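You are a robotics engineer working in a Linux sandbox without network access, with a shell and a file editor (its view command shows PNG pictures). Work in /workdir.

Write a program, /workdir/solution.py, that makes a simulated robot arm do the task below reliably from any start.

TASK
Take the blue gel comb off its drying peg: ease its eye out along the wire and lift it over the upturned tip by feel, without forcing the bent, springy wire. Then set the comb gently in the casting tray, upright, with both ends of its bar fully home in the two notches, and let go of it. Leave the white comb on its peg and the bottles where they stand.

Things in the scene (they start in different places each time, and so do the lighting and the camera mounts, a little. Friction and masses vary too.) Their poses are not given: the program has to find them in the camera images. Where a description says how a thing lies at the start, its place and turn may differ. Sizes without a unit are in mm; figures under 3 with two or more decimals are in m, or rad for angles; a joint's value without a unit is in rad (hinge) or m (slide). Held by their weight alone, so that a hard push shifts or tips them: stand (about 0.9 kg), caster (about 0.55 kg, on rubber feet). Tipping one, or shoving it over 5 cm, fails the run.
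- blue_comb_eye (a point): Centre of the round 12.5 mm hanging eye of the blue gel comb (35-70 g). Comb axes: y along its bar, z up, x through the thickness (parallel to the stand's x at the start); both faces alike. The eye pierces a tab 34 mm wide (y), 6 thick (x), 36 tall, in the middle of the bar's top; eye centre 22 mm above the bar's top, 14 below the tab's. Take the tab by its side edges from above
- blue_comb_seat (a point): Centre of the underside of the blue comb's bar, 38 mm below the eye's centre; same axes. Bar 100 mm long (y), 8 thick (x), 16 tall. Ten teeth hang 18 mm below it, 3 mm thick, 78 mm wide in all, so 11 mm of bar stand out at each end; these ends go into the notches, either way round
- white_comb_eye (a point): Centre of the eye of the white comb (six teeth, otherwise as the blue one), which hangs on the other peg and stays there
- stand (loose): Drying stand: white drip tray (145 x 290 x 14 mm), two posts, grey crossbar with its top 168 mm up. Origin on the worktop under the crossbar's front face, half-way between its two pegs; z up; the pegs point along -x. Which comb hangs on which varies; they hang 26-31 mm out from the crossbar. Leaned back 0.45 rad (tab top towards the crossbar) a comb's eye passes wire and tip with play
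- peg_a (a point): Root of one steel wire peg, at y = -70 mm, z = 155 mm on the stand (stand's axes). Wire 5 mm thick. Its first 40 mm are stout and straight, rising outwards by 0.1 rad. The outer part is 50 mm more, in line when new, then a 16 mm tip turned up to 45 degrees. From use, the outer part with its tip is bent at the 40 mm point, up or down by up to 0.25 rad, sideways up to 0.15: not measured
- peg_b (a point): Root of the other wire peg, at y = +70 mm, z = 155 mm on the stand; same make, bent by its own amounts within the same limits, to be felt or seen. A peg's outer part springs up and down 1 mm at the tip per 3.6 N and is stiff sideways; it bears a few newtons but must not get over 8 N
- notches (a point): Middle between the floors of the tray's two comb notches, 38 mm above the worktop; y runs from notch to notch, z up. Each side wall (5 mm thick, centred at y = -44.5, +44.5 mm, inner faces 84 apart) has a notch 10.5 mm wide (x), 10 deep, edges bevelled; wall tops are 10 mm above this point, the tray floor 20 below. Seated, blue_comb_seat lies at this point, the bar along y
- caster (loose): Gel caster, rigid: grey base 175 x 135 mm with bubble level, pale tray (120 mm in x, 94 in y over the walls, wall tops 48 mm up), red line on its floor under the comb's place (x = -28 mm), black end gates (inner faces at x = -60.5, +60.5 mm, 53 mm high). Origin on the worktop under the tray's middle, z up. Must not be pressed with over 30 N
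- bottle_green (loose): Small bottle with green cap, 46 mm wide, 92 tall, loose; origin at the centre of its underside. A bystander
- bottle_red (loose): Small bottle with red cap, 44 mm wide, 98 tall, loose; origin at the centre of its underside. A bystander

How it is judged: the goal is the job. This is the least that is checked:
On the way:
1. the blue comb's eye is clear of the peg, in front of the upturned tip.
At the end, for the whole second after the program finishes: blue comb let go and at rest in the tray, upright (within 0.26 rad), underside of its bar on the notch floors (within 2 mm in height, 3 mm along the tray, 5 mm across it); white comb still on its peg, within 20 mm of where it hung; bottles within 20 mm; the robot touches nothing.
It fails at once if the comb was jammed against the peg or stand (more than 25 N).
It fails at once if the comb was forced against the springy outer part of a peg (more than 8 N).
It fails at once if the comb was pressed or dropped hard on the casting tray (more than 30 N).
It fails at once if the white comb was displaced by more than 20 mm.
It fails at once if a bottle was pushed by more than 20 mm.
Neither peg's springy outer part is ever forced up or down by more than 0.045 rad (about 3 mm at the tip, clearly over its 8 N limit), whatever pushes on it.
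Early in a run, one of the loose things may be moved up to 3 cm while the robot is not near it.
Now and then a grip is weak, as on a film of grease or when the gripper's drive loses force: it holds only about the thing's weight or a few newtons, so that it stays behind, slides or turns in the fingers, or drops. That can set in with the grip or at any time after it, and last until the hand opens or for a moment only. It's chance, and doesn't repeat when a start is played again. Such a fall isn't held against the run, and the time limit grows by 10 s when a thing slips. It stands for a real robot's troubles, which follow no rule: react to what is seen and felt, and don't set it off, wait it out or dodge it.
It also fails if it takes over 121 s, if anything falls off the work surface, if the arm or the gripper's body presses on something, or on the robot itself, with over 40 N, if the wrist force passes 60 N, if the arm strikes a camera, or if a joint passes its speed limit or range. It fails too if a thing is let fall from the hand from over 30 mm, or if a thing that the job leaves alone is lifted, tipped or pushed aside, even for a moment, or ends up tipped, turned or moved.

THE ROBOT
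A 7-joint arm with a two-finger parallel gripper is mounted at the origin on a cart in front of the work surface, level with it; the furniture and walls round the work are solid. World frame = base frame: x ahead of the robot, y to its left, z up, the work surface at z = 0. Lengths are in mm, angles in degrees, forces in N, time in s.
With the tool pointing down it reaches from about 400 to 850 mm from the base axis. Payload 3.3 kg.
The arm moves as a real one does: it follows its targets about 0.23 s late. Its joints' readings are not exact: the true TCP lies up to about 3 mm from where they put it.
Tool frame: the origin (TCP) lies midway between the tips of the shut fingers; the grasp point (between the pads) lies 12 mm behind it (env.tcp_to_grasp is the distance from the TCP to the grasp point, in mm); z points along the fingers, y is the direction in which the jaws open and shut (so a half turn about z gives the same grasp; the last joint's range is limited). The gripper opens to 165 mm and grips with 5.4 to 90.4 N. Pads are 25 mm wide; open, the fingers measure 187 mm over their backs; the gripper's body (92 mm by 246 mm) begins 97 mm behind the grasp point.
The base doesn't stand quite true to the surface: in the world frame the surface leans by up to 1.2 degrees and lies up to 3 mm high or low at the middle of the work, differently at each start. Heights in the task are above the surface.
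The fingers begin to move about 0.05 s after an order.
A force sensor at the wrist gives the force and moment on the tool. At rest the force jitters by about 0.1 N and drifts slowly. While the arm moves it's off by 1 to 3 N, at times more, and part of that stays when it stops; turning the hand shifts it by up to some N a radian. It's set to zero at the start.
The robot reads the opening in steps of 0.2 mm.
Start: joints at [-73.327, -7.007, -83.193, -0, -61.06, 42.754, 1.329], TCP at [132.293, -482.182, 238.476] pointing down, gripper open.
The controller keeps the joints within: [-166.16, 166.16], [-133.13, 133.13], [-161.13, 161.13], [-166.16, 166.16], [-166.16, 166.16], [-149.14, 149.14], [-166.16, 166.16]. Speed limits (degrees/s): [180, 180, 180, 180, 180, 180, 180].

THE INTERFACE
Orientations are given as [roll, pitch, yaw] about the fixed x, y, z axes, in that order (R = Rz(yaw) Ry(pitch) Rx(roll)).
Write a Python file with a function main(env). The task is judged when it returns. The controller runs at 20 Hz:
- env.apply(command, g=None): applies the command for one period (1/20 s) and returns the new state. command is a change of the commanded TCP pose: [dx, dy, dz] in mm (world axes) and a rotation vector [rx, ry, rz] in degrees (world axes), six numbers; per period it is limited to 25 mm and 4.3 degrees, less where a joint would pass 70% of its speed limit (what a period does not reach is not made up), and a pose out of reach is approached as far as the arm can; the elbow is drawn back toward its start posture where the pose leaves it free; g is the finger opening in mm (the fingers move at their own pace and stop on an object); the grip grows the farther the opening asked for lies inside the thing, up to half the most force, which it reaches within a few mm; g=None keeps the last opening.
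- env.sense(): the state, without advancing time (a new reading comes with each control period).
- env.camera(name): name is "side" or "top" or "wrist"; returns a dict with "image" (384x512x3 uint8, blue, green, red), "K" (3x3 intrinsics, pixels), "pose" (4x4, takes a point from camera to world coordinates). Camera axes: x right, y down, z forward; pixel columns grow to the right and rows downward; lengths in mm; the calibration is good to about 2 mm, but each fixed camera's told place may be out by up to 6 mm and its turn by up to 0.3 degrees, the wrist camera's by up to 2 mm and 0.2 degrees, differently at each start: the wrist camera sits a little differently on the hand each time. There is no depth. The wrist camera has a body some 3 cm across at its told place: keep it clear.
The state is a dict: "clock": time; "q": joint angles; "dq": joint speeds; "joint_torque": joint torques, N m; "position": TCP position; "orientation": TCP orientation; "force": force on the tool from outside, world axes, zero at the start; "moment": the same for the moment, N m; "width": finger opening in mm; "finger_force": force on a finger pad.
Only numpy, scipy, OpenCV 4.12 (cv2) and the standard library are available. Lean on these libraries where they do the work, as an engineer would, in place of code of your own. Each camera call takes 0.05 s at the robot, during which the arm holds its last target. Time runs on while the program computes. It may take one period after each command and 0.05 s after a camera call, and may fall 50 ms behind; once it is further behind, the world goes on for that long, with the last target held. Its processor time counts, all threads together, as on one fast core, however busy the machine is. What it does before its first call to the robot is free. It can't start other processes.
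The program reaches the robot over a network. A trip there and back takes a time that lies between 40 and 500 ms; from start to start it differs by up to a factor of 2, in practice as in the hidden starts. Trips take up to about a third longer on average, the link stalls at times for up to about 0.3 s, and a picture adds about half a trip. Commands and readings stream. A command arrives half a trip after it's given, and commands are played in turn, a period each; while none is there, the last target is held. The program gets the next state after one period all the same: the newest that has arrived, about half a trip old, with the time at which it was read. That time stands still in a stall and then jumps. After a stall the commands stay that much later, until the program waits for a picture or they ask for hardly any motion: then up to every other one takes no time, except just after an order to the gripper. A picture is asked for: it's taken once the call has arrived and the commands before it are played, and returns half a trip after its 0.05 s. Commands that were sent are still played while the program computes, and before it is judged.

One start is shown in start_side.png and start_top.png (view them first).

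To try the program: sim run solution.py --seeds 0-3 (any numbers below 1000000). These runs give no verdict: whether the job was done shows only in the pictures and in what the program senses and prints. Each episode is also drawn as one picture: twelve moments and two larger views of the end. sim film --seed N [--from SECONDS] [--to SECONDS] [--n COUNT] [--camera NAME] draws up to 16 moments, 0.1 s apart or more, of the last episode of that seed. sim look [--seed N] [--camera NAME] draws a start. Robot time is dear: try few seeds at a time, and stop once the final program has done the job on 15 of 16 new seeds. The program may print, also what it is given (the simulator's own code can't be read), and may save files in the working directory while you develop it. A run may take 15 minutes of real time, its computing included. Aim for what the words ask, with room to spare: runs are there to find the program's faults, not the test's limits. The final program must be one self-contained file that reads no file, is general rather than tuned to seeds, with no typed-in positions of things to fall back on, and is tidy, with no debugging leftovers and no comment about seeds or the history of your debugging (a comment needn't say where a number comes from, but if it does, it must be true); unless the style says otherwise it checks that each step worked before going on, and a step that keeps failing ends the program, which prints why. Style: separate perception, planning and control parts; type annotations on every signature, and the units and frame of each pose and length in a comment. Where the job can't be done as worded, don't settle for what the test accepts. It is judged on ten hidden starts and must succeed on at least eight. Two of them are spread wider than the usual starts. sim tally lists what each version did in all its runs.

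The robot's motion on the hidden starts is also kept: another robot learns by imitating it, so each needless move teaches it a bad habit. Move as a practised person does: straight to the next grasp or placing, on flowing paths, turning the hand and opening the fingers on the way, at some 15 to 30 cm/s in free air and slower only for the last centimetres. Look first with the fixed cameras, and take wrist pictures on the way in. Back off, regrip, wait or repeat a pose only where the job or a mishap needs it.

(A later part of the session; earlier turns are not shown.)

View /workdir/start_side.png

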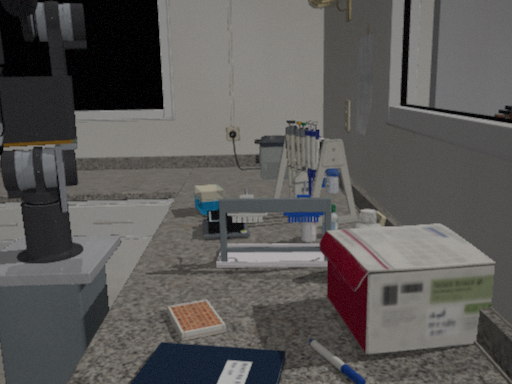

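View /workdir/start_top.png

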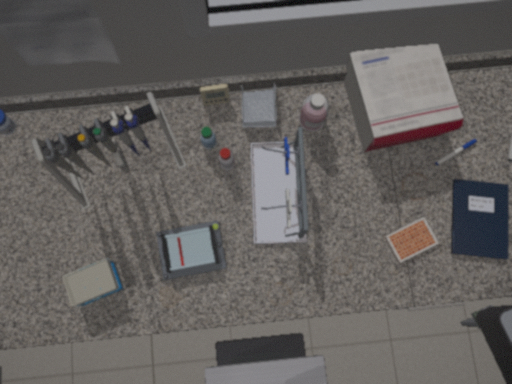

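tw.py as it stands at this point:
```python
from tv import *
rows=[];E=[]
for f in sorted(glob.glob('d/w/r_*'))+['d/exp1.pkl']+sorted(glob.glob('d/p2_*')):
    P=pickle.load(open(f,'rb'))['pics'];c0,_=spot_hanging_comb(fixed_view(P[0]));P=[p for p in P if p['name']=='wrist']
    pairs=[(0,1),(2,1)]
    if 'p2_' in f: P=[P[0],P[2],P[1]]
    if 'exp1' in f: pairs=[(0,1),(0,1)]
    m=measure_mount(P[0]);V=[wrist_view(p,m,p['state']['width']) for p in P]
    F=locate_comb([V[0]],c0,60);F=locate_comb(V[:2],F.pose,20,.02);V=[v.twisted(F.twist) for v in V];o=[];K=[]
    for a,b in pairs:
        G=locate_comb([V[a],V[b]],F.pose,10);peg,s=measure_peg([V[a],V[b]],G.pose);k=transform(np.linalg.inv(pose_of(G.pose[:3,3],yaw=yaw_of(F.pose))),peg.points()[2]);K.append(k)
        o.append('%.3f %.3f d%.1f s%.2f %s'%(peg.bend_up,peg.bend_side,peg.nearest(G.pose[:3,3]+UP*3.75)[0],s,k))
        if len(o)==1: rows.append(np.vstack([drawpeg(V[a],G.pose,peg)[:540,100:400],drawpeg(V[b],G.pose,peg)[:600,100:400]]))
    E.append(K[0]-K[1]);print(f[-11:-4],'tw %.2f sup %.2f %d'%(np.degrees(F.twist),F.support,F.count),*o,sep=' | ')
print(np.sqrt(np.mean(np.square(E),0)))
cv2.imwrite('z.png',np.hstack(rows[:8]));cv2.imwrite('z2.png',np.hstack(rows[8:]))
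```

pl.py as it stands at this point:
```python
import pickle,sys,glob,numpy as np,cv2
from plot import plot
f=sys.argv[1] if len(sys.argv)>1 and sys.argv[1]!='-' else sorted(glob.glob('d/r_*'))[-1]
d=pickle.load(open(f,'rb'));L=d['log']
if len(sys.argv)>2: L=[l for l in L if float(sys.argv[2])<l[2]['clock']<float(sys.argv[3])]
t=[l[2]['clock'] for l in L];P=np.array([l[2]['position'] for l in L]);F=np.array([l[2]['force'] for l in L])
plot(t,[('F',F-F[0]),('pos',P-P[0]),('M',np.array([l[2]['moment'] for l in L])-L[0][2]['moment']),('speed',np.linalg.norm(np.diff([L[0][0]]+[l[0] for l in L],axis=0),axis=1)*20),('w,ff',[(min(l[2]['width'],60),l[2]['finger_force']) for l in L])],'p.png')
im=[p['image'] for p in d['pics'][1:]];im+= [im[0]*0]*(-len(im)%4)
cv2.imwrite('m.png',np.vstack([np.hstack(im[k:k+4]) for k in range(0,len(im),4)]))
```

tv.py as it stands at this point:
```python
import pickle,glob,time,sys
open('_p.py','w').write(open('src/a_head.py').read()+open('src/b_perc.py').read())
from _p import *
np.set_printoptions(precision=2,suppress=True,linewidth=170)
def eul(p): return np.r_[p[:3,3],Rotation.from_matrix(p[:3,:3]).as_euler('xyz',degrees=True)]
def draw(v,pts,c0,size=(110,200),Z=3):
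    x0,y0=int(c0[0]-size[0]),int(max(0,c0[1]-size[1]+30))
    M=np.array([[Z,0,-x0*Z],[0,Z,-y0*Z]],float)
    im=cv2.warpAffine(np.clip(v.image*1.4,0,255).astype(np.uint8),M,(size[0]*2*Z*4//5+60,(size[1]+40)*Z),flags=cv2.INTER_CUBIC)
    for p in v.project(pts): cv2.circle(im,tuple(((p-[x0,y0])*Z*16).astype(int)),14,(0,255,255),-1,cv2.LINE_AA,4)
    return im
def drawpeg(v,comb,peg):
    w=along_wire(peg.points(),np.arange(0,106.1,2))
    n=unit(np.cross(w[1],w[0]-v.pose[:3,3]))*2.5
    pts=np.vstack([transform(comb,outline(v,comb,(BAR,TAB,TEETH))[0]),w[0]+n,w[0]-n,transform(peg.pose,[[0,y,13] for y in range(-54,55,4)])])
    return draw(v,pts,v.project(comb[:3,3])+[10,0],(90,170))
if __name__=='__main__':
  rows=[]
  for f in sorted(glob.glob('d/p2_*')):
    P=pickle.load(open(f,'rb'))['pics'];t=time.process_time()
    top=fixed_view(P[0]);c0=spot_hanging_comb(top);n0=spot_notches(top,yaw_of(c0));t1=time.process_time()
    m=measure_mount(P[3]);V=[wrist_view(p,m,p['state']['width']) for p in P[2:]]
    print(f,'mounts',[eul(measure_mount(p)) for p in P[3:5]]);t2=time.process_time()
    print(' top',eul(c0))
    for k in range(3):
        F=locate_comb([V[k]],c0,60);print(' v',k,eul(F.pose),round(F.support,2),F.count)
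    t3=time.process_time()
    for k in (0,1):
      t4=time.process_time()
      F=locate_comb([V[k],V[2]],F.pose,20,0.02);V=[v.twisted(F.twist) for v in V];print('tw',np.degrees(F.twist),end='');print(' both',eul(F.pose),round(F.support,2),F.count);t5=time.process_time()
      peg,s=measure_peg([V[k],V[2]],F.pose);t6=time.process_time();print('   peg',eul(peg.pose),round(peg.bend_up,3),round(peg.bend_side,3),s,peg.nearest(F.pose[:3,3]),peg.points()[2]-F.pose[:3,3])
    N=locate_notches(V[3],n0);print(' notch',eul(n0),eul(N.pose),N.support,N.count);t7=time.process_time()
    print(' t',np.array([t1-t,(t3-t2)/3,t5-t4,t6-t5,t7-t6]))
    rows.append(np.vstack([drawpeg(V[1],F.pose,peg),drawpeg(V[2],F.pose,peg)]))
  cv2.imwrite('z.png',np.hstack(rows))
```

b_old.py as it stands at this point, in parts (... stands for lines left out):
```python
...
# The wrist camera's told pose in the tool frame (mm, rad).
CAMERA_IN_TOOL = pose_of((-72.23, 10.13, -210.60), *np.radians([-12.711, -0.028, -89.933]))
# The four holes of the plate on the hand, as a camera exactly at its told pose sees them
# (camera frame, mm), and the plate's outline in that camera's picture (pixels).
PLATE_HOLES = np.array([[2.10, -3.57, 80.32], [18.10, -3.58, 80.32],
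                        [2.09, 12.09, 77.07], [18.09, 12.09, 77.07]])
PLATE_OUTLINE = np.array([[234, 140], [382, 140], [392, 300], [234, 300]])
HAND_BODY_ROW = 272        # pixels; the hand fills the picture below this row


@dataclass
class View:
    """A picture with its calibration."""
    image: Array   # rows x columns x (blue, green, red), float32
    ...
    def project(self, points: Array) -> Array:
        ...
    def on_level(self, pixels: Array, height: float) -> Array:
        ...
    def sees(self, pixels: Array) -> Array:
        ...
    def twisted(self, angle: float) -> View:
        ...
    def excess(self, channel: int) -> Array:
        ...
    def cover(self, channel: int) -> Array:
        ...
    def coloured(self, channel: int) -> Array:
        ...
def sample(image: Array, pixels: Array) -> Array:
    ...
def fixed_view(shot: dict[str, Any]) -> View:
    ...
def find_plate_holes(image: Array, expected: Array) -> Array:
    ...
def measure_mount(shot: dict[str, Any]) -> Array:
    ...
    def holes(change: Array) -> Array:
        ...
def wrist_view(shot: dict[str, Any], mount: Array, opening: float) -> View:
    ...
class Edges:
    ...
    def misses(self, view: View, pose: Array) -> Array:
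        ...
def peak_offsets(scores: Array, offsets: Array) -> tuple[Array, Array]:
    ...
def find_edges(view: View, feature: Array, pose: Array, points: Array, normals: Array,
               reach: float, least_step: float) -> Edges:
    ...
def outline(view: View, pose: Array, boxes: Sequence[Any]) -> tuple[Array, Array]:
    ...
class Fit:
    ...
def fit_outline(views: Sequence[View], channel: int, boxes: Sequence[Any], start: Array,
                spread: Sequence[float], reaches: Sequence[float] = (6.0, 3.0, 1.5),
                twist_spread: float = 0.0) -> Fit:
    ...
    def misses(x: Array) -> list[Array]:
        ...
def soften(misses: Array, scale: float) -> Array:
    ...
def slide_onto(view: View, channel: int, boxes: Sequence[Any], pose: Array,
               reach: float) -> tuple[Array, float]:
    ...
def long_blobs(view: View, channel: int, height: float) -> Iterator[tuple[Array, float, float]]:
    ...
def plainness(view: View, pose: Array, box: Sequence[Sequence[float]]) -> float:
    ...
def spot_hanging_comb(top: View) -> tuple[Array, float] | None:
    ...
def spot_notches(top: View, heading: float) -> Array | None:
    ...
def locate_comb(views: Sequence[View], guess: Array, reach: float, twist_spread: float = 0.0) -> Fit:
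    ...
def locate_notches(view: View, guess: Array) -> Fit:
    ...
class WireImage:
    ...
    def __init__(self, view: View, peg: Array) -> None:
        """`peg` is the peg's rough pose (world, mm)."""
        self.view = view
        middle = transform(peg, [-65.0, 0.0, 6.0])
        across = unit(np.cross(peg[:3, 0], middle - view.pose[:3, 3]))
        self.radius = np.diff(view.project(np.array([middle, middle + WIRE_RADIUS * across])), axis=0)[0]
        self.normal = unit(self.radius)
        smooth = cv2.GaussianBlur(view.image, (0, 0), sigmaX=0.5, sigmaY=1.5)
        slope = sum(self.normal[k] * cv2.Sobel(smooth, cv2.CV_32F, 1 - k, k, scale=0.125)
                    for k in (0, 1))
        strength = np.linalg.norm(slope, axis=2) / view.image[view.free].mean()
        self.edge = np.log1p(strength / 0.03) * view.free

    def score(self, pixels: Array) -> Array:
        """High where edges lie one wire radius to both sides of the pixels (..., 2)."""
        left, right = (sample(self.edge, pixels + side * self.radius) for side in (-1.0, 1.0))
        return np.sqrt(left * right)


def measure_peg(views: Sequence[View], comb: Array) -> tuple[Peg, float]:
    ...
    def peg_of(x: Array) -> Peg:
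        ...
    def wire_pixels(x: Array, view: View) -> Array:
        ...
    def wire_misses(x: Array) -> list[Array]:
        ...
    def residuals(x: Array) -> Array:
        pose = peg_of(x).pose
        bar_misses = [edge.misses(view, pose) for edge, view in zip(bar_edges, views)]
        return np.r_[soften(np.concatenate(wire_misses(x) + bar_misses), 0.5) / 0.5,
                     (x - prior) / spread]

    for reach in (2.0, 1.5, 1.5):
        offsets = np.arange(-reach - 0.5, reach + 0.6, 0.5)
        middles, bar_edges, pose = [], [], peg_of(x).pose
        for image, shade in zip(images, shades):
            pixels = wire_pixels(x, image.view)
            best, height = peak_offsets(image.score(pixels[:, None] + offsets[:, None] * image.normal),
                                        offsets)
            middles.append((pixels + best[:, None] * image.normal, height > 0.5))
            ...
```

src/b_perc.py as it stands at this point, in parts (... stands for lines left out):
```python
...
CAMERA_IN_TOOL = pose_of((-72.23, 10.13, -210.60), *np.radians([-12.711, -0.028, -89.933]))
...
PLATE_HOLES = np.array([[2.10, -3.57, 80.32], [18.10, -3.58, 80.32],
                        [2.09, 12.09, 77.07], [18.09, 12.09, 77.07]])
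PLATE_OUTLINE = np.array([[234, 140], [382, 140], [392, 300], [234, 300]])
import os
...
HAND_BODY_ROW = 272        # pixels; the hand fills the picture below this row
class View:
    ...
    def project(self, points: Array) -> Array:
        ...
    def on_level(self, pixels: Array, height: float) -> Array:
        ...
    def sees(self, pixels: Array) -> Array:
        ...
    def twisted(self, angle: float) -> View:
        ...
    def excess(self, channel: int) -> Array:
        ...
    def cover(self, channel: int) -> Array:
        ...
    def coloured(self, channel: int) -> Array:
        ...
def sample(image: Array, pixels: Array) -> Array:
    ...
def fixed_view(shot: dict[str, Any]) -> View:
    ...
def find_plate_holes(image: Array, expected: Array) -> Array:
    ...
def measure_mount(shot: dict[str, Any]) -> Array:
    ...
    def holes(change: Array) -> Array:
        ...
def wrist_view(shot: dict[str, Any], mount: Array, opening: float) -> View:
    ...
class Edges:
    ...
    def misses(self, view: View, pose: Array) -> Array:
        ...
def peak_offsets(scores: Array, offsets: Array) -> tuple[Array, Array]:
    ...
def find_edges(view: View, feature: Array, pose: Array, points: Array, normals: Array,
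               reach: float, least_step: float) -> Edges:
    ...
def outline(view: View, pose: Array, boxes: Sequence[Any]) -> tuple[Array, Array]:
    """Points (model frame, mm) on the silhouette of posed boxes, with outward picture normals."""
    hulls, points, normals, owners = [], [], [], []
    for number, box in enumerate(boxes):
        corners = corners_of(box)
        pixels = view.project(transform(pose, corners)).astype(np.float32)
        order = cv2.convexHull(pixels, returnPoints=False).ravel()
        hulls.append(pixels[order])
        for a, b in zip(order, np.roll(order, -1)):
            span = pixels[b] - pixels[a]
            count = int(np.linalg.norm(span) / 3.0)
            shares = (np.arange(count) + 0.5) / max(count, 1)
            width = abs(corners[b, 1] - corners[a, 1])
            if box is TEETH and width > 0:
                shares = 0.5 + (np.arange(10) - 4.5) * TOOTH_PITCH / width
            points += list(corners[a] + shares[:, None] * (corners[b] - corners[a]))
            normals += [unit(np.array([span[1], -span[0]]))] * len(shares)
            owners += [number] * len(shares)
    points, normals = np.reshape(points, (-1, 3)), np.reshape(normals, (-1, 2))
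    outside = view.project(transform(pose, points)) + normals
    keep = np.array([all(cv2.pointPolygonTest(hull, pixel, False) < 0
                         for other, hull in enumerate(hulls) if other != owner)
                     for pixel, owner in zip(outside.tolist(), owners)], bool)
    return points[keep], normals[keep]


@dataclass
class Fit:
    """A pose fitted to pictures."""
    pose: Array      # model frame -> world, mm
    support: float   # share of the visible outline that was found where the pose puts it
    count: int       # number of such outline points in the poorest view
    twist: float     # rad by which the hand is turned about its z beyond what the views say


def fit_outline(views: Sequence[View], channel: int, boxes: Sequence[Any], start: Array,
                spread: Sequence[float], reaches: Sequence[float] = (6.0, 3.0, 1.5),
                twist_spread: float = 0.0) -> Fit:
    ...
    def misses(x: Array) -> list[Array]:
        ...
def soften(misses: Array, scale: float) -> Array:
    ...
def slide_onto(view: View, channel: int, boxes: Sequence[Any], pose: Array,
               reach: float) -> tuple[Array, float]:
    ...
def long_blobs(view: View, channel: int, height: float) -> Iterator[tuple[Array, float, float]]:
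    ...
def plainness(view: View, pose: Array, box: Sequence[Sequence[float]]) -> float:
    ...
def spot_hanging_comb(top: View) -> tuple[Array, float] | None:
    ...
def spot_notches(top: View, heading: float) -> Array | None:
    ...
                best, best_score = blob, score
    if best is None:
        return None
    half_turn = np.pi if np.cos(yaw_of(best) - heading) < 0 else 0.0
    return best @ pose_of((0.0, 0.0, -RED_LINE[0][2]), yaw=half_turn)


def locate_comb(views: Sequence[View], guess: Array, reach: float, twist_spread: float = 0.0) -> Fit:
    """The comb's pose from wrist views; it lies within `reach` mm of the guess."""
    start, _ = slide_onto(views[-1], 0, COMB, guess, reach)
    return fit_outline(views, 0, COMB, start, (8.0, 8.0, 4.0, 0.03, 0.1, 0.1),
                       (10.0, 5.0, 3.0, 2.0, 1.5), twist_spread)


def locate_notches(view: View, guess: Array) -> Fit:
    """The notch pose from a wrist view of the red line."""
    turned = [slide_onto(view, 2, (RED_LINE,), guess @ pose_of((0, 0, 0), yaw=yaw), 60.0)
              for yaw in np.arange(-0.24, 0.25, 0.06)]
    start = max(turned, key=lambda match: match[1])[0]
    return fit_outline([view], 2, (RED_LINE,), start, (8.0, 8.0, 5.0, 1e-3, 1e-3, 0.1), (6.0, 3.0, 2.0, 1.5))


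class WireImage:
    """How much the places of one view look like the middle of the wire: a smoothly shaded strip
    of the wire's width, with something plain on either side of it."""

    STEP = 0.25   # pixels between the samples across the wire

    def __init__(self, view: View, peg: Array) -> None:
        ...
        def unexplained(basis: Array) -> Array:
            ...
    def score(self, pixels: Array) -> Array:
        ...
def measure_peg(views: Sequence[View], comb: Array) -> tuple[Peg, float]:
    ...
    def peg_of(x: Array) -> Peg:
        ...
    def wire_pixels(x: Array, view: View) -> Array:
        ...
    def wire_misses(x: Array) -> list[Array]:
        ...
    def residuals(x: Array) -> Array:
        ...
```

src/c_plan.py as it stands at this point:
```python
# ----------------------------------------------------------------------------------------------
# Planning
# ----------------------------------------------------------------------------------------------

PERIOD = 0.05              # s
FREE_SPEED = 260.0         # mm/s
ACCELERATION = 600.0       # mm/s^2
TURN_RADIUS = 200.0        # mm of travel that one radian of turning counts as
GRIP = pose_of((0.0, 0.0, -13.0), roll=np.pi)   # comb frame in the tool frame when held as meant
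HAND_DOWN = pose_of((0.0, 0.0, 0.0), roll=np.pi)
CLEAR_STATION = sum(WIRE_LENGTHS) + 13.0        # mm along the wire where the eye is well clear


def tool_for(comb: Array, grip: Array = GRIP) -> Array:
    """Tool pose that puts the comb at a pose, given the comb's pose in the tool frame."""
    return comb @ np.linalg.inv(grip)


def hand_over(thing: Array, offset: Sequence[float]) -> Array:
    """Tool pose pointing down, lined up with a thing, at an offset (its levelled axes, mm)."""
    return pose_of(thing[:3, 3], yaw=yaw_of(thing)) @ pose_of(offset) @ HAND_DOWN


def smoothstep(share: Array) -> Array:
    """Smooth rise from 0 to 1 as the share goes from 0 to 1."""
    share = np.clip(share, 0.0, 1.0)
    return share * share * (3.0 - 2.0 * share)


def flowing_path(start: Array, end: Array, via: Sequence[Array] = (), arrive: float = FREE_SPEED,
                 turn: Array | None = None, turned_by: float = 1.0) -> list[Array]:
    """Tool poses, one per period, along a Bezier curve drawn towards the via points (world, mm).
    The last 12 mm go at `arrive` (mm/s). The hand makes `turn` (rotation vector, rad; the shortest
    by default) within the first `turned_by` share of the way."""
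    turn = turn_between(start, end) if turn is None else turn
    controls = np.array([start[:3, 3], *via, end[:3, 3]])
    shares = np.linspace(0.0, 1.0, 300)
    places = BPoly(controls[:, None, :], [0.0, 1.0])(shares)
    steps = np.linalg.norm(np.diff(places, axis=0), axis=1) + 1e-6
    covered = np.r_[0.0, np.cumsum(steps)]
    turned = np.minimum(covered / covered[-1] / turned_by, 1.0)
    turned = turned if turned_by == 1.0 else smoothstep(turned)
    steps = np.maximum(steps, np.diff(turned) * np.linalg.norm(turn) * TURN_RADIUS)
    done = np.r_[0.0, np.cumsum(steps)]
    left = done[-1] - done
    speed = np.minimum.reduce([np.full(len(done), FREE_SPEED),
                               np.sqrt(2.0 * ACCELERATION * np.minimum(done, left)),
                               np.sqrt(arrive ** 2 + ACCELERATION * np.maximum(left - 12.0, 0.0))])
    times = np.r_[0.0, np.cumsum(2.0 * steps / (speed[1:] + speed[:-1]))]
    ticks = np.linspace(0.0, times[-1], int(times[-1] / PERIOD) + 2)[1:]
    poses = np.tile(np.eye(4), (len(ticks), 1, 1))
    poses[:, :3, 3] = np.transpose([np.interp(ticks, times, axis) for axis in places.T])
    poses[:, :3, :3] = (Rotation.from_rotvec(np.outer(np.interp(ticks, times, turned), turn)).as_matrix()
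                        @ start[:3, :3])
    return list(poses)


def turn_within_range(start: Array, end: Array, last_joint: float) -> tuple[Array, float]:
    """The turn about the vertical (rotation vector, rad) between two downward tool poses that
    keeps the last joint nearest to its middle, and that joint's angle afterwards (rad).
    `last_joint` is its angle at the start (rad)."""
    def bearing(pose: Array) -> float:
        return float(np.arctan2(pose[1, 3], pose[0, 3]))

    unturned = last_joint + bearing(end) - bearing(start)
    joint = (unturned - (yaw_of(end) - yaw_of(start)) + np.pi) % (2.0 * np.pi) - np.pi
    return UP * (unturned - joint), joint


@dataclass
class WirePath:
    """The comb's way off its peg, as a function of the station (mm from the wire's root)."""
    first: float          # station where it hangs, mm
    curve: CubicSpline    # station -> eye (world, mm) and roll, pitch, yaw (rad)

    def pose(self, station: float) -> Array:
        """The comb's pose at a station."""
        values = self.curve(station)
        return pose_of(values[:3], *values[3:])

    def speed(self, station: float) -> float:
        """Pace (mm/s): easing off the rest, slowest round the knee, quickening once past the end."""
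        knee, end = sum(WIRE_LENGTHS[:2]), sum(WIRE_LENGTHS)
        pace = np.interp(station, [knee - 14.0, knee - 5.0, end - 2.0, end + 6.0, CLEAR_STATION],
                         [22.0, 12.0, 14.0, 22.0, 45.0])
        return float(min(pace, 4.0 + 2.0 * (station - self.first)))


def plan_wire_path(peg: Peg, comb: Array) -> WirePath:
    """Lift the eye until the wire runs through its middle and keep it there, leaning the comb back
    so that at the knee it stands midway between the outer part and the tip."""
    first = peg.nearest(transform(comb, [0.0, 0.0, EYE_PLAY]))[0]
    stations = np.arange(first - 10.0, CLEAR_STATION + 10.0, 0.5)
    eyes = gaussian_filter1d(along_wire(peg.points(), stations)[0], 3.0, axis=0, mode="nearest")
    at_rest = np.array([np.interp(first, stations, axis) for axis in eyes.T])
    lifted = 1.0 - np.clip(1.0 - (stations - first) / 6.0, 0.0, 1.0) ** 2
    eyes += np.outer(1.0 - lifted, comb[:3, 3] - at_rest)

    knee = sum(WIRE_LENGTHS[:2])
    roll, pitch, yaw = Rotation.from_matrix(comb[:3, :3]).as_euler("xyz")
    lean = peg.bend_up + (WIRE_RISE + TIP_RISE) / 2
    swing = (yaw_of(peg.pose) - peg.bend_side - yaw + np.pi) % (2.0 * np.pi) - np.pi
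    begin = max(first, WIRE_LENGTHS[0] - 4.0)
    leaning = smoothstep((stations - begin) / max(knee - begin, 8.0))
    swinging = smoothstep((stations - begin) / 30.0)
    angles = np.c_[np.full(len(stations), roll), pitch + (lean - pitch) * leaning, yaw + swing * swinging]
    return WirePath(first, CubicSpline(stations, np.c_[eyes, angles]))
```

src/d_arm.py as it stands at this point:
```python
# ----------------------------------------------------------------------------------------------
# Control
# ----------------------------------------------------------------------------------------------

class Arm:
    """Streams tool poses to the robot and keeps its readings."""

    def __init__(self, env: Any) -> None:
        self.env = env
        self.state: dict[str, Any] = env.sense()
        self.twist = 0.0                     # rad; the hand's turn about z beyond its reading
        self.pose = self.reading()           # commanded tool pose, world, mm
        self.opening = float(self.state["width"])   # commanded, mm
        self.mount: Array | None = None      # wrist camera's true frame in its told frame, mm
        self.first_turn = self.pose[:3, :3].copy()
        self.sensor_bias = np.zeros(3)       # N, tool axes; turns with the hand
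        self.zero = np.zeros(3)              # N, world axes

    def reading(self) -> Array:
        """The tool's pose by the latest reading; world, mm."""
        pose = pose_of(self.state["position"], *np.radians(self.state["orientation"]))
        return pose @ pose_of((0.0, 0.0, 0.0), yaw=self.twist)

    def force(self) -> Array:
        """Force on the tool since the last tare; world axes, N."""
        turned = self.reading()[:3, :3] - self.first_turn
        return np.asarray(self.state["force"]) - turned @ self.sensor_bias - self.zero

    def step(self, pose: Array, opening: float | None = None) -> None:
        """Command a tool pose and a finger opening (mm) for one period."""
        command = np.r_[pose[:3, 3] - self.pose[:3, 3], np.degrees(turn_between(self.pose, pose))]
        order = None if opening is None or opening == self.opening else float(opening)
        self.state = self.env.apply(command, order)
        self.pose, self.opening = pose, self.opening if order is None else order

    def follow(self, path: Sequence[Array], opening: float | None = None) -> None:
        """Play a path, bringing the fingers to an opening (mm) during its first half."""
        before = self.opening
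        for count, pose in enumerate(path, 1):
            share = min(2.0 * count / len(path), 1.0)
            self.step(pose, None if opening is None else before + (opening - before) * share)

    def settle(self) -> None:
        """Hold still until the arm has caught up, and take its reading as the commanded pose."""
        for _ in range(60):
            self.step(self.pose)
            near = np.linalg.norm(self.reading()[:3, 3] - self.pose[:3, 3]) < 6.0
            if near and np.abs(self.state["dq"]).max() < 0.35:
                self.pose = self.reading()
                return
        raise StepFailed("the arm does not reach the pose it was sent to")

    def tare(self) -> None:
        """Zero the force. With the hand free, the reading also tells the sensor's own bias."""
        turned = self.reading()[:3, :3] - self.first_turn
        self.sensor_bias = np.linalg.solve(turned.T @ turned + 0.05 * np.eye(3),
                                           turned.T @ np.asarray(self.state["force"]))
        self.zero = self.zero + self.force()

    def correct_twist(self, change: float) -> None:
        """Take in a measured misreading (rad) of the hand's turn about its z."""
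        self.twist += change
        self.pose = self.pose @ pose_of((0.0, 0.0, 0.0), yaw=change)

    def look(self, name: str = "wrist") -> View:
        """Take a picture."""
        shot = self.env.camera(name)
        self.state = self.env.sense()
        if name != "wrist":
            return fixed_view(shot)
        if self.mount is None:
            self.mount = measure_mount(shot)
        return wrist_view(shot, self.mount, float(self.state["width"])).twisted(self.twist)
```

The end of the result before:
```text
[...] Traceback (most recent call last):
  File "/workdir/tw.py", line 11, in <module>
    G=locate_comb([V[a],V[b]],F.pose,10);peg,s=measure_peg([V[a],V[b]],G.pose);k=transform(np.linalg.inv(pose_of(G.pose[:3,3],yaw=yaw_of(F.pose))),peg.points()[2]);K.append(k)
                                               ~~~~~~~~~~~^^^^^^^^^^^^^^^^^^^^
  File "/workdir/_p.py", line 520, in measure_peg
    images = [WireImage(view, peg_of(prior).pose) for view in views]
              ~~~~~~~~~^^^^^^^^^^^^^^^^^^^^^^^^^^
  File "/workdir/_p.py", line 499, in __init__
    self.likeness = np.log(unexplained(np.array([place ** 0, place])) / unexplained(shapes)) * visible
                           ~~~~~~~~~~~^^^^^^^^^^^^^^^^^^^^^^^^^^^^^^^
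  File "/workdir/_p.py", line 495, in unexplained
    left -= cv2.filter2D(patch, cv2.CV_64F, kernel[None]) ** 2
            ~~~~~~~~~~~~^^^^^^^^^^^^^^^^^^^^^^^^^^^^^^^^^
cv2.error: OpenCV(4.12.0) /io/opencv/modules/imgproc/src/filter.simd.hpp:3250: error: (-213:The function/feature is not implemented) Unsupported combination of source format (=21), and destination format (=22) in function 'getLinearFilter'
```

```bash
cd /workdir; cp b_old.py src/b_perc.py; python3 - <<'E'
s=open('src/b_perc.py').read()
s=s.replace('''        """High where edges lie one wire radius to both sides of the pixels (..., 2)."""
        left, right = (sample(self.edge, pixels + side * self.radius) for side in (-1.0, 1.0))
        return np.sqrt(left * right)
''','''        """High where edges lie one wire radius to both sides of the pixels (..., 2), and none
        just beyond."""
        left, right, *beyond = (sample(self.edge, pixels + side * offset) for offset in
                                (self.radius, self.radius + OUT * self.normal) for side in (-1.0, 1.0))
        return (1 - W1) * np.sqrt(left * right) + W1 * (left + right) / 2 - W2 * sum(beyond) / 2
''').replace("height > 0.5","height > 0.2").replace("strength / 0.03","strength / SAT")
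s=s.replace("HAND_BODY_ROW =","import os\nOUT,W1,W2,SAT=eval(os.environ.get('PP','2.5,.5,.5,.03'))\nHAND_BODY_ROW =")
open('src/b_perc.py','w').write(s)
E
for p in 2.5,0,0,.03 2.5,0,.5,.03 2.5,.5,.5,.03 2.5,1,.5,.03 2,.5,.5,.03 2,1,.7,.03 3,.5,.5,.03 2.5,.5,.5,.01 2.5,.5,.5,.1 2.5,.5,.8,.02; do echo $p; PP=$p python3 tw.py | awk -F'|' '/\|/{split($3,a," ");printf "%s/%s ",a[1],a[4];next}{print}'; done
```

```text
2.5,0,0,.03
0.133/s0.90 0.078/s0.90 -0.041/s0.72 -0.228/s0.87 0.231/s0.77 0.075/s0.95 -0.010/s0.92 -0.123/s0.67 0.076/s0.72 0.200/s0.56 0.230/s0.77 -0.078/s0.97 0.080/s0.62 -0.027/s1.00 -0.177/s0.85 [0.25 0.22 1.05]
2.5,0,.5,.03
0.131/s0.95 0.077/s0.85 -0.041/s0.72 -0.235/s0.90 0.233/s0.74 0.071/s0.97 -0.011/s0.92 -0.139/s0.41 0.075/s0.77 0.072/s0.77 0.217/s0.79 -0.080/s0.97 0.088/s0.59 -0.027/s1.00 -0.177/s0.85 [0.23 0.2  0.93]
2.5,.5,.5,.03
0.131/s0.95 0.077/s0.87 -0.042/s0.72 -0.236/s0.90 0.233/s0.74 0.071/s0.97 -0.011/s0.92 -0.138/s0.74 0.072/s0.77 0.071/s0.77 0.219/s0.74 -0.080/s0.97 0.088/s0.62 -0.027/s1.00 -0.177/s0.85 [0.23 0.2  0.98]
2.5,1,.5,.03
0.131/s0.95 0.077/s0.85 -0.042/s0.72 -0.235/s0.85 0.236/s0.72 0.070/s0.97 -0.011/s0.92 -0.144/s0.90 0.071/s0.77 0.069/s0.85 0.219/s0.72 -0.081/s0.97 0.088/s0.62 -0.027/s1.00 -0.180/s0.85 [0.23 0.21 1.1 ]
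2,.5,.5,.03
0.131/s0.95 0.083/s0.87 -0.044/s0.72 -0.234/s0.85 0.232/s0.79 0.072/s0.97 -0.012/s0.92 -0.132/s0.59 0.071/s0.62 0.072/s0.72 0.220/s0.69 -0.082/s0.97 0.089/s0.54 -0.027/s1.00 -0.180/s0.82 [0.21 0.31 1.4 ]
2,1,.7,.03
0.131/s0.95 0.082/s0.87 -0.046/s0.72 -0.234/s0.77 0.162/s0.18 0.071/s0.97 -0.013/s0.92 -0.132/s0.59 0.067/s0.64 0.070/s0.74 0.216/s0.64 -0.084/s0.97 -0.038/s0.54 -0.026/s0.95 -0.179/s0.79 [0.43 0.75 2.65]
3,.5,.5,.03
0.133/s0.90 0.079/s0.87 -0.040/s0.77 -0.229/s0.82 0.235/s0.74 0.071/s0.97 -0.010/s0.92 -0.148/s0.92 0.071/s0.82 0.076/s0.82 0.217/s0.85 -0.080/s0.97 0.086/s0.64 -0.029/s1.00 -0.178/s0.87 [0.22 0.2  0.92]
2.5,.5,.5,.01
0.131/s0.95 0.081/s0.87 -0.042/s0.72 -0.237/s0.90 0.234/s0.72 0.070/s0.97 -0.010/s0.92 -0.139/s0.67 0.071/s0.77 0.069/s0.82 0.220/s0.74 -0.078/s0.97 0.090/s0.56 -0.025/s0.95 -0.177/s0.82 [0.21 0.22 1.02]
2.5,.5,.5,.1
0.131/s0.95 0.078/s0.90 -0.041/s0.72 -0.236/s0.87 0.231/s0.74 0.072/s0.97 -0.011/s0.92 -0.143/s0.87 0.071/s0.82 0.070/s0.77 0.219/s0.79 -0.081/s0.97 0.087/s0.62 -0.028/s1.00 -0.181/s0.85 [0.23 0.2  1.02]
2.5,.5,.8,.02
0.131/s0.95 0.079/s0.90 -0.043/s0.72 -0.237/s0.79 0.234/s0.72 0.071/s0.97 -0.011/s0.92 -0.141/s0.64 0.070/s0.77 0.067/s0.79 0.214/s0.72 -0.080/s0.97 -0.033/s0.46 -0.026/s0.92 -0.179/s0.82 [0.31 0.4  1.96]
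```

```bash
cd /workdir; python3 - <<'E'
s=open('src/b_perc.py').read()
s=s.replace("import os\nOUT,W1,W2,SAT=eval(os.environ.get('PP','2.5,.5,.5,.03'))\n","").replace("OUT * self","3.0 * self").replace("/ SAT","/ 0.03")
s=s.replace("(1 - W1) * np.sqrt(left * right) + W1 * (left + right) / 2 - W2 * sum(beyond) / 2","np.sqrt(left * right) / 2 + (left + right - sum(beyond)) / 4")
a=s.index('def locate_comb');b=s.index('class WireImage')
s=s[:a]+'''def best_start(view: View, channel: int, boxes: Sequence[Any], guesses: Sequence[Array],
               reach: float) -> Array:
    """Of several poses, each moved level by up to `reach` mm, the one that best covers the colour."""
    return max((slide_onto(view, channel, boxes, guess, reach) for guess in guesses),
               key=lambda match: match[1])[0]


def headings(pose: Array, turns: Sequence[float]) -> list[Array]:
    """The pose turned about the vertical through its origin by each of the turns (rad)."""
    return [pose_of(pose[:3, 3], yaw=turn) @ shifted(pose, -pose[:3, 3]) for turn in turns]


def locate_comb(views: Sequence[View], guess: Array, reach: float, twist_spread: float = 0.0) -> Fit:
    """The comb's pose from wrist views; it lies within `reach` mm of the guess."""
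    start = best_start(views[-1], 0, COMB, headings(guess, (0.0, -0.08, 0.08, -0.16, 0.16)), reach)
    return fit_outline(views, 0, COMB, start, (8.0, 8.0, 4.0, 0.03, 0.1, 0.1),
                       (10.0, 5.0, 3.0, 2.0, 1.5), twist_spread)


def locate_notches(view: View, guess: Array) -> Fit:
    """The notch pose from a wrist view of the red line."""
    start = best_start(view, 2, (RED_LINE,), headings(guess, np.arange(-0.24, 0.25, 0.08)), 60.0)
    return fit_outline([view], 2, (RED_LINE,), start, (8.0, 8.0, 5.0, 1e-3, 1e-3, 0.1),
                       (6.0, 3.0, 2.0, 1.5))


def locate_held_comb(view: View, grip: Array) -> Fit:
    """The comb's pose in the tool frame, from the end of its bar that shows beside a finger.
    `grip` is that pose as last known."""
    fit = fit_outline([view], 0, COMB, view.tool @ grip, (2.0, 0.5, 0.3, 0.003, 0.01, 0.005),
                      (5.0, 3.0, 2.0, 1.5))
    fit.pose = np.linalg.inv(view.tool) @ fit.pose
    return fit


def shows_wire(view: View, comb: Array) -> bool:
    """Whether the view takes in the outer part of the wire that the comb hangs on."""
    wire = [[x, y, 10.0] for x in (-15.0, -40.0, -65.0) for y in (-8.0, 8.0)]
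    return bool(view.sees(view.project(transform(pose_of(comb[:3, 3], yaw=yaw_of(comb)), wire))).all())


'''+s[b:]
s=s.replace('''    twist: float     # rad by which the hand is turned about its z beyond what the views say
''','''    twist: float     # rad by which the hand is turned about its z beyond what the views say

    def sound(self, least_count: int = 30) -> bool:
        """Whether enough of the outline was found to trust the pose."""
        return self.support > 0.6 and self.count >= least_count
''')
open('src/b_perc.py','w').write(s)

s=open('src/c_plan.py').read()
s=s.replace('''                 turn: Array | None = None, turned_by: float = 1.0) -> list[Array]:''','''                 depart: float = 0.0, turn: Array | None = None, turned_by: float = 1.0) -> list[Array]:''')
s=s.replace('''    The last 12 mm go at `arrive` (mm/s). The hand makes `turn` (rotation vector, rad; the shortest
    by default) within the first `turned_by` share of the way."""''','''    It starts at `depart` and makes the last 12 mm at `arrive` (mm/s). The hand makes `turn`
    (rotation vector, rad; by default the shortest) within the first `turned_by` share of the way."""''')
s=s.replace("np.sqrt(2.0 * ACCELERATION * np.minimum(done, left)),","np.sqrt(depart ** 2 + 2.0 * ACCELERATION * done),\n                               np.sqrt(2.0 * ACCELERATION * left),")
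s=s.replace('''def smoothstep(''','''def survey_pose(comb: Array, middle: float, second: bool) -> Array:
    """Tool pose for the first or second wrist picture of the hanging comb. The two look at the wire
    from opposite sides, each with the plain drip tray behind it; `middle` is the y (comb frame, mm)
    of the stand's middle."""
    if second:
        return hand_over(comb, (24.0, 50.0 if middle > 0 else 80.0, 42.0))
    return hand_over(comb, (38.0, -130.0 if middle > 0 else -70.0, 120.0))


def tray_view_pose(notches: Array) -> Array:
    """Tool pose, short of the notches, from which the wrist camera looks straight down on them."""
    return hand_over(notches, (66.0, 0.0, 87.0))


def smoothstep(''')
s=s.replace("[22.0, 12.0, 14.0, 22.0, 45.0]","[22.0, 12.0, 14.0, 22.0, LEAVING_SPEED]").replace("TURN_RADIUS =","LEAVING_SPEED = 45.0       # mm/s at which the comb leaves the wire\nTURN_RADIUS =",1)
open('src/c_plan.py','w').write(s)

s=open('src/d_arm.py').read()
a=s.index('    def settle(');b=s.index('    def tare(')
s=s[:a]+'''    def lag(self) -> float:
        """Distance (mm) by which the latest reading is behind the commanded pose."""
        return float(np.linalg.norm(self.pose[:3, 3] - self.state["position"]))

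    def synchronise(self) -> None:
        """After a picture, when all commands have been played: once the arm stands, take its
        reading as the commanded pose."""
        for _ in range(60):
            before = self.state
            self.step(self.pose)
            elapsed = self.state["clock"] - before["clock"]
            moved = np.linalg.norm(np.subtract(self.state["position"], before["position"]))
            if elapsed > 0 and moved < 1.5 * elapsed and self.lag() < 8.0:
                self.pose = self.reading()
                return
        raise StepFailed("the arm does not reach the pose it was sent to")

'''+s[b:]
s=s.replace('''        self.pose, self.opening = pose, self.opening if order is None else order
''','''        self.pose, self.opening = pose, self.opening if order is None else order
        if self.holding and self.state["width"] < TAB_WIDTH - 2.0:
            self.holding = False
            raise CombLost
''').replace('''        self.mount:''','''        self.holding = False                 # whether the comb should be between the fingers
        self.mount:''',1).replace('class Arm:','''OPEN = 52.0                # mm between the fingers round the tab
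SHUT = 30.0                # mm ordered for a full grip on the tab
COMB_WEIGHT = 0.5          # N


class CombLost(Exception):
    """The comb has left the fingers."""


class Arm:''')
open('src/d_arm.py','w').write(s)
E
cat > src/e_task.py <<'E'
def survey_peg(arm: Arm, guess: Array, middle: float) -> tuple[Array, Peg]:
    """Measure the hanging comb (pose, world) and its peg from two wrist pictures on the way in."""
    for _ in range(4):
        target = survey_pose(guess, middle, second=False)
        turn, _ = turn_within_range(arm.pose, target, np.radians(arm.state["q"][6]))
        arm.follow(flowing_path(arm.pose, target, turn=turn), 165.0)
        first = arm.look()
        rough = locate_comb([first], guess, 60.0)
        if not rough.sound():
            guess = guess @ pose_of((30.0, 0.0, 0.0))   # it can only be behind the hand's plate
            continue
        strayed = abs(transform(np.linalg.inv(guess), rough.pose[:3, 3])[1])
        guess = rough.pose
        if strayed > 22.0 or not shows_wire(first, guess):
            continue
        arm.follow(flowing_path(arm.pose, survey_pose(guess, middle, second=True)))
        views = [first, arm.look()]
        fit = locate_comb(views, guess, 20.0, twist_spread=0.02)
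        if not fit.sound():
            continue
        arm.correct_twist(fit.twist)
        peg, support = measure_peg([view.twisted(fit.twist) for view in views], fit.pose)
        print(f"wire bent {peg.bend_up:+.2f} rad up, {peg.bend_side:+.2f} rad sideways; "
              f"{support:.0%} of it confirmed")
        if support > 0.35:
            arm.synchronise()
            arm.tare()
            return fit.pose, peg
    raise StepFailed("the blue comb and its wire could not be measured with the wrist camera")


def grasp(arm: Arm, comb: Array, grip: Array = GRIP) -> None:
    """Bring the fingers round the tab along their own direction and close them."""
    target = tool_for(comb, grip)
    via = [transform(target, [0.0, 0.0, -back]) for back in (58.0, 53.0)]
    arm.follow(flowing_path(arm.pose, target, via, arrive=50.0, turned_by=0.7), OPEN)
    for _ in range(3):
        idle = [arm.force()]
        for _ in range(60):
            arm.step(target, max(arm.opening - 2.0, SHUT))
            if arm.state["width"] > TAB_WIDTH + 0.7:
                idle.append(arm.force())
            elif arm.state["width"] < TAB_WIDTH - 2.0:
                raise CombLost
            elif arm.state["finger_force"] > 30.0:
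                arm.zero = arm.zero + np.median(idle[-5:], axis=0) - COMB_WEIGHT * UP
                arm.holding = True
                return
        print("the grip stays weak; gripping again")
        release(arm)
    raise StepFailed("the fingers do not get a firm grip on the tab")


def release(arm: Arm) -> None:
    """Open the fingers gently where they are."""
    arm.holding = False
    for opening in np.arange(TAB_WIDTH - 1.0, OPEN + 0.1, 2.5):
        arm.step(arm.pose, opening)


def draw_off(arm: Arm, path: WirePath) -> None:
    """Ease the eye along the wire and over its tip. Where the wire is felt, slow down and give way
    to it; the lag of the readings carries the eye on into the middle of its play."""
    station, give, force, waited = path.first, np.zeros(3), np.zeros(3), 0.0
    while station < CLEAR_STATION:
        force += 0.5 * (arm.force() - force)
        across = (force @ path.pose(station)[:3, :3]) * [0.0, 1.0, 1.0]
        felt = np.linalg.norm(across)
        if station > path.first + 6.0 or felt > 4.0:
            give += unit(across) * np.interp(felt, [1.1, 2.2], [0.0, 2.5]) * PERIOD
        share = min(np.interp(np.linalg.norm(force), [1.5, 3.5], [1.0, 0.0]),
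                    np.interp(arm.lag(), [11.0, 16.0], [1.0, 0.0]))
        if station > sum(WIRE_LENGTHS) + 6.0:
            share = np.interp(np.linalg.norm(force), [2.5, 4.5], [1.0, 0.0])
        station += share * path.speed(station) * PERIOD
        waited += (1.0 - share) * PERIOD
        if waited > 20.0 or np.linalg.norm(give) > 14.0:
            raise StepFailed("the comb's eye is caught on the wire")
        arm.step(tool_for(path.pose(station) @ pose_of(give)))
    print('DBG give', give, waited)


def lower_into_notches(arm: Arm, seat: Array) -> float:
    """Lower the comb towards the tool pose `seat` until it bears, letting the bevels guide it
    sideways. Returns the height (mm) above that pose at which it came to rest."""
    via = [seat[:3, 3] + UP * height for height in (62.0, 50.0)]
    arm.follow(flowing_path(arm.pose, shifted(seat, UP * NOTCH_DEPTH), via, arrive=25.0, turned_by=0.7))
    height, give, force, borne = NOTCH_DEPTH, np.zeros(3), np.zeros(3), 0
    for _ in range(300):
        reached = arm.state["position"][2] - seat[2, 3]
        if reached < NOTCH_DEPTH + 3.0:
            force += 0.5 * (arm.force() - force)
        sideways = force * [1.0, 1.0, 0.0]
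        give += unit(sideways) * np.clip(0.4 * (np.linalg.norm(sideways) - 0.8), 0.0, 1.5) * PERIOD
        # The command never leads the reading by more than the arm can give without a hard push.
        lead = 0.7 if force[2] > 2.0 else np.interp(reached, [3.0, 6.0], [2.0, 3.5])
        height += np.clip((min(reached, NOTCH_DEPTH + 2.0) - lead - height) / 0.15, -10.0, 12.0) * PERIOD
        arm.step(shifted(seat, give + UP * height))
        borne = borne + 1 if force[2] > 2.0 else 0
        if borne >= (3 if reached < 3.5 else 40) or reached < -5.0:
            break
    print('DBG seat', give, force, reached)
    return reached


def seat_comb(arm: Arm, notches: Array, grip: Array) -> tuple[Array, Array]:
    """From the tray view pose, set the held comb in the notches and let go. Returns the notch pose
    and the comb's expected pose (world)."""
    for _ in range(4):
        view = arm.look()
        found, held = locate_notches(view, notches), locate_held_comb(view, grip)
        print('DBG', eul(found.pose), found.support, found.count, eul(held.pose), held.support, held.count)
        if found.sound(50):
            notches, grip = found.pose, held.pose
            arm.synchronise()
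            arm.tare()
            comb = notches @ pose_of((0.0, 0.0, SEAT_BELOW_EYE))
            height = lower_into_notches(arm, tool_for(comb, grip))
            if height < 3.5:
                release(arm)
                return notches, comb
            print(f"the bar stopped {height:.1f} mm above the notch floors; lifting it to look again")
        elif found.sound(15):
            notches = found.pose
        else:
            notches = notches @ pose_of((30.0, 0.0, 0.0))
        withdraw(arm, tray_view_pose(notches))
    raise StepFailed("the comb's bar does not go down into the notches")


def withdraw(arm: Arm, target: Array, opening: float | None = None) -> None:
    """Back out along the fingers' direction and go on to a tool pose."""
    via = [transform(arm.pose, [0.0, 0.0, -back]) for back in (45.0, 60.0)]
    arm.follow(flowing_path(arm.pose, target, via), opening)


def main(env: Any) -> None:
    """Do the job, or print why it cannot be done."""
    try:
        arm = Arm(env)
        top = arm.look("top")
        guess, middle = spot_hanging_comb(top)
        notches = spot_notches(top, yaw_of(guess))
        comb, peg = survey_peg(arm, guess, middle)
        grasp(arm, comb)
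        draw_off(arm, plan_wire_path(peg, comb))
        target = tray_view_pose(notches)
        via = [arm.pose[:3, 3] + peg.pose[:3, :3] @ [-60.0, 0.0, 20.0], target[:3, 3] + UP * 45.0]
        arm.follow(flowing_path(arm.pose, target, via, depart=LEAVING_SPEED))
        notches, comb = seat_comb(arm, notches, GRIP)
        withdraw(arm, tray_view_pose(notches))
        fit = locate_comb([arm.look()], comb, 15.0)
        print('DBG final', eul(np.linalg.inv(comb) @ fit.pose), fit.support)
    except StepFailed as failure:
        print(f"stopped: {failure}")
E
cat src/[a-e]_*.py rec.py > dev.py; sim run dev.py --seeds 6; python3 pl.py
```

View /workdir/p.png

```text
seed 6: ran (28.92 s, 0.63 s of it while the program computed)
  peaks (forces smoothed over 0.04 s; joint_speed as a share of its limit): {'wrist_N': 10.64, 'joint_speed': 0.28}
  printed:
    wire bent +0.08 rad up, +0.06 rad sideways; 92% of it confirmed
    DBG give [ 0.   -0.07  1.21] 1.8662701030745796
    DBG [476.95 204.44  42.49  -0.     0.   -85.46] 1.0 74 [  -0.53    0.12  -12.97 -179.98    0.54   -0.01] 0.88 22
    DBG seat [-0. -0.  0.] [-0.52 -0.69  4.16] -0.6867702532219511
    DBG final [-0.33  0.35 -2.34 -1.07 -0.06 -0.17] 1.0
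    d/r_2145990.pkl
seed 6 drawn, picture: /workdir/pics/film_23_6.png
1 run
```

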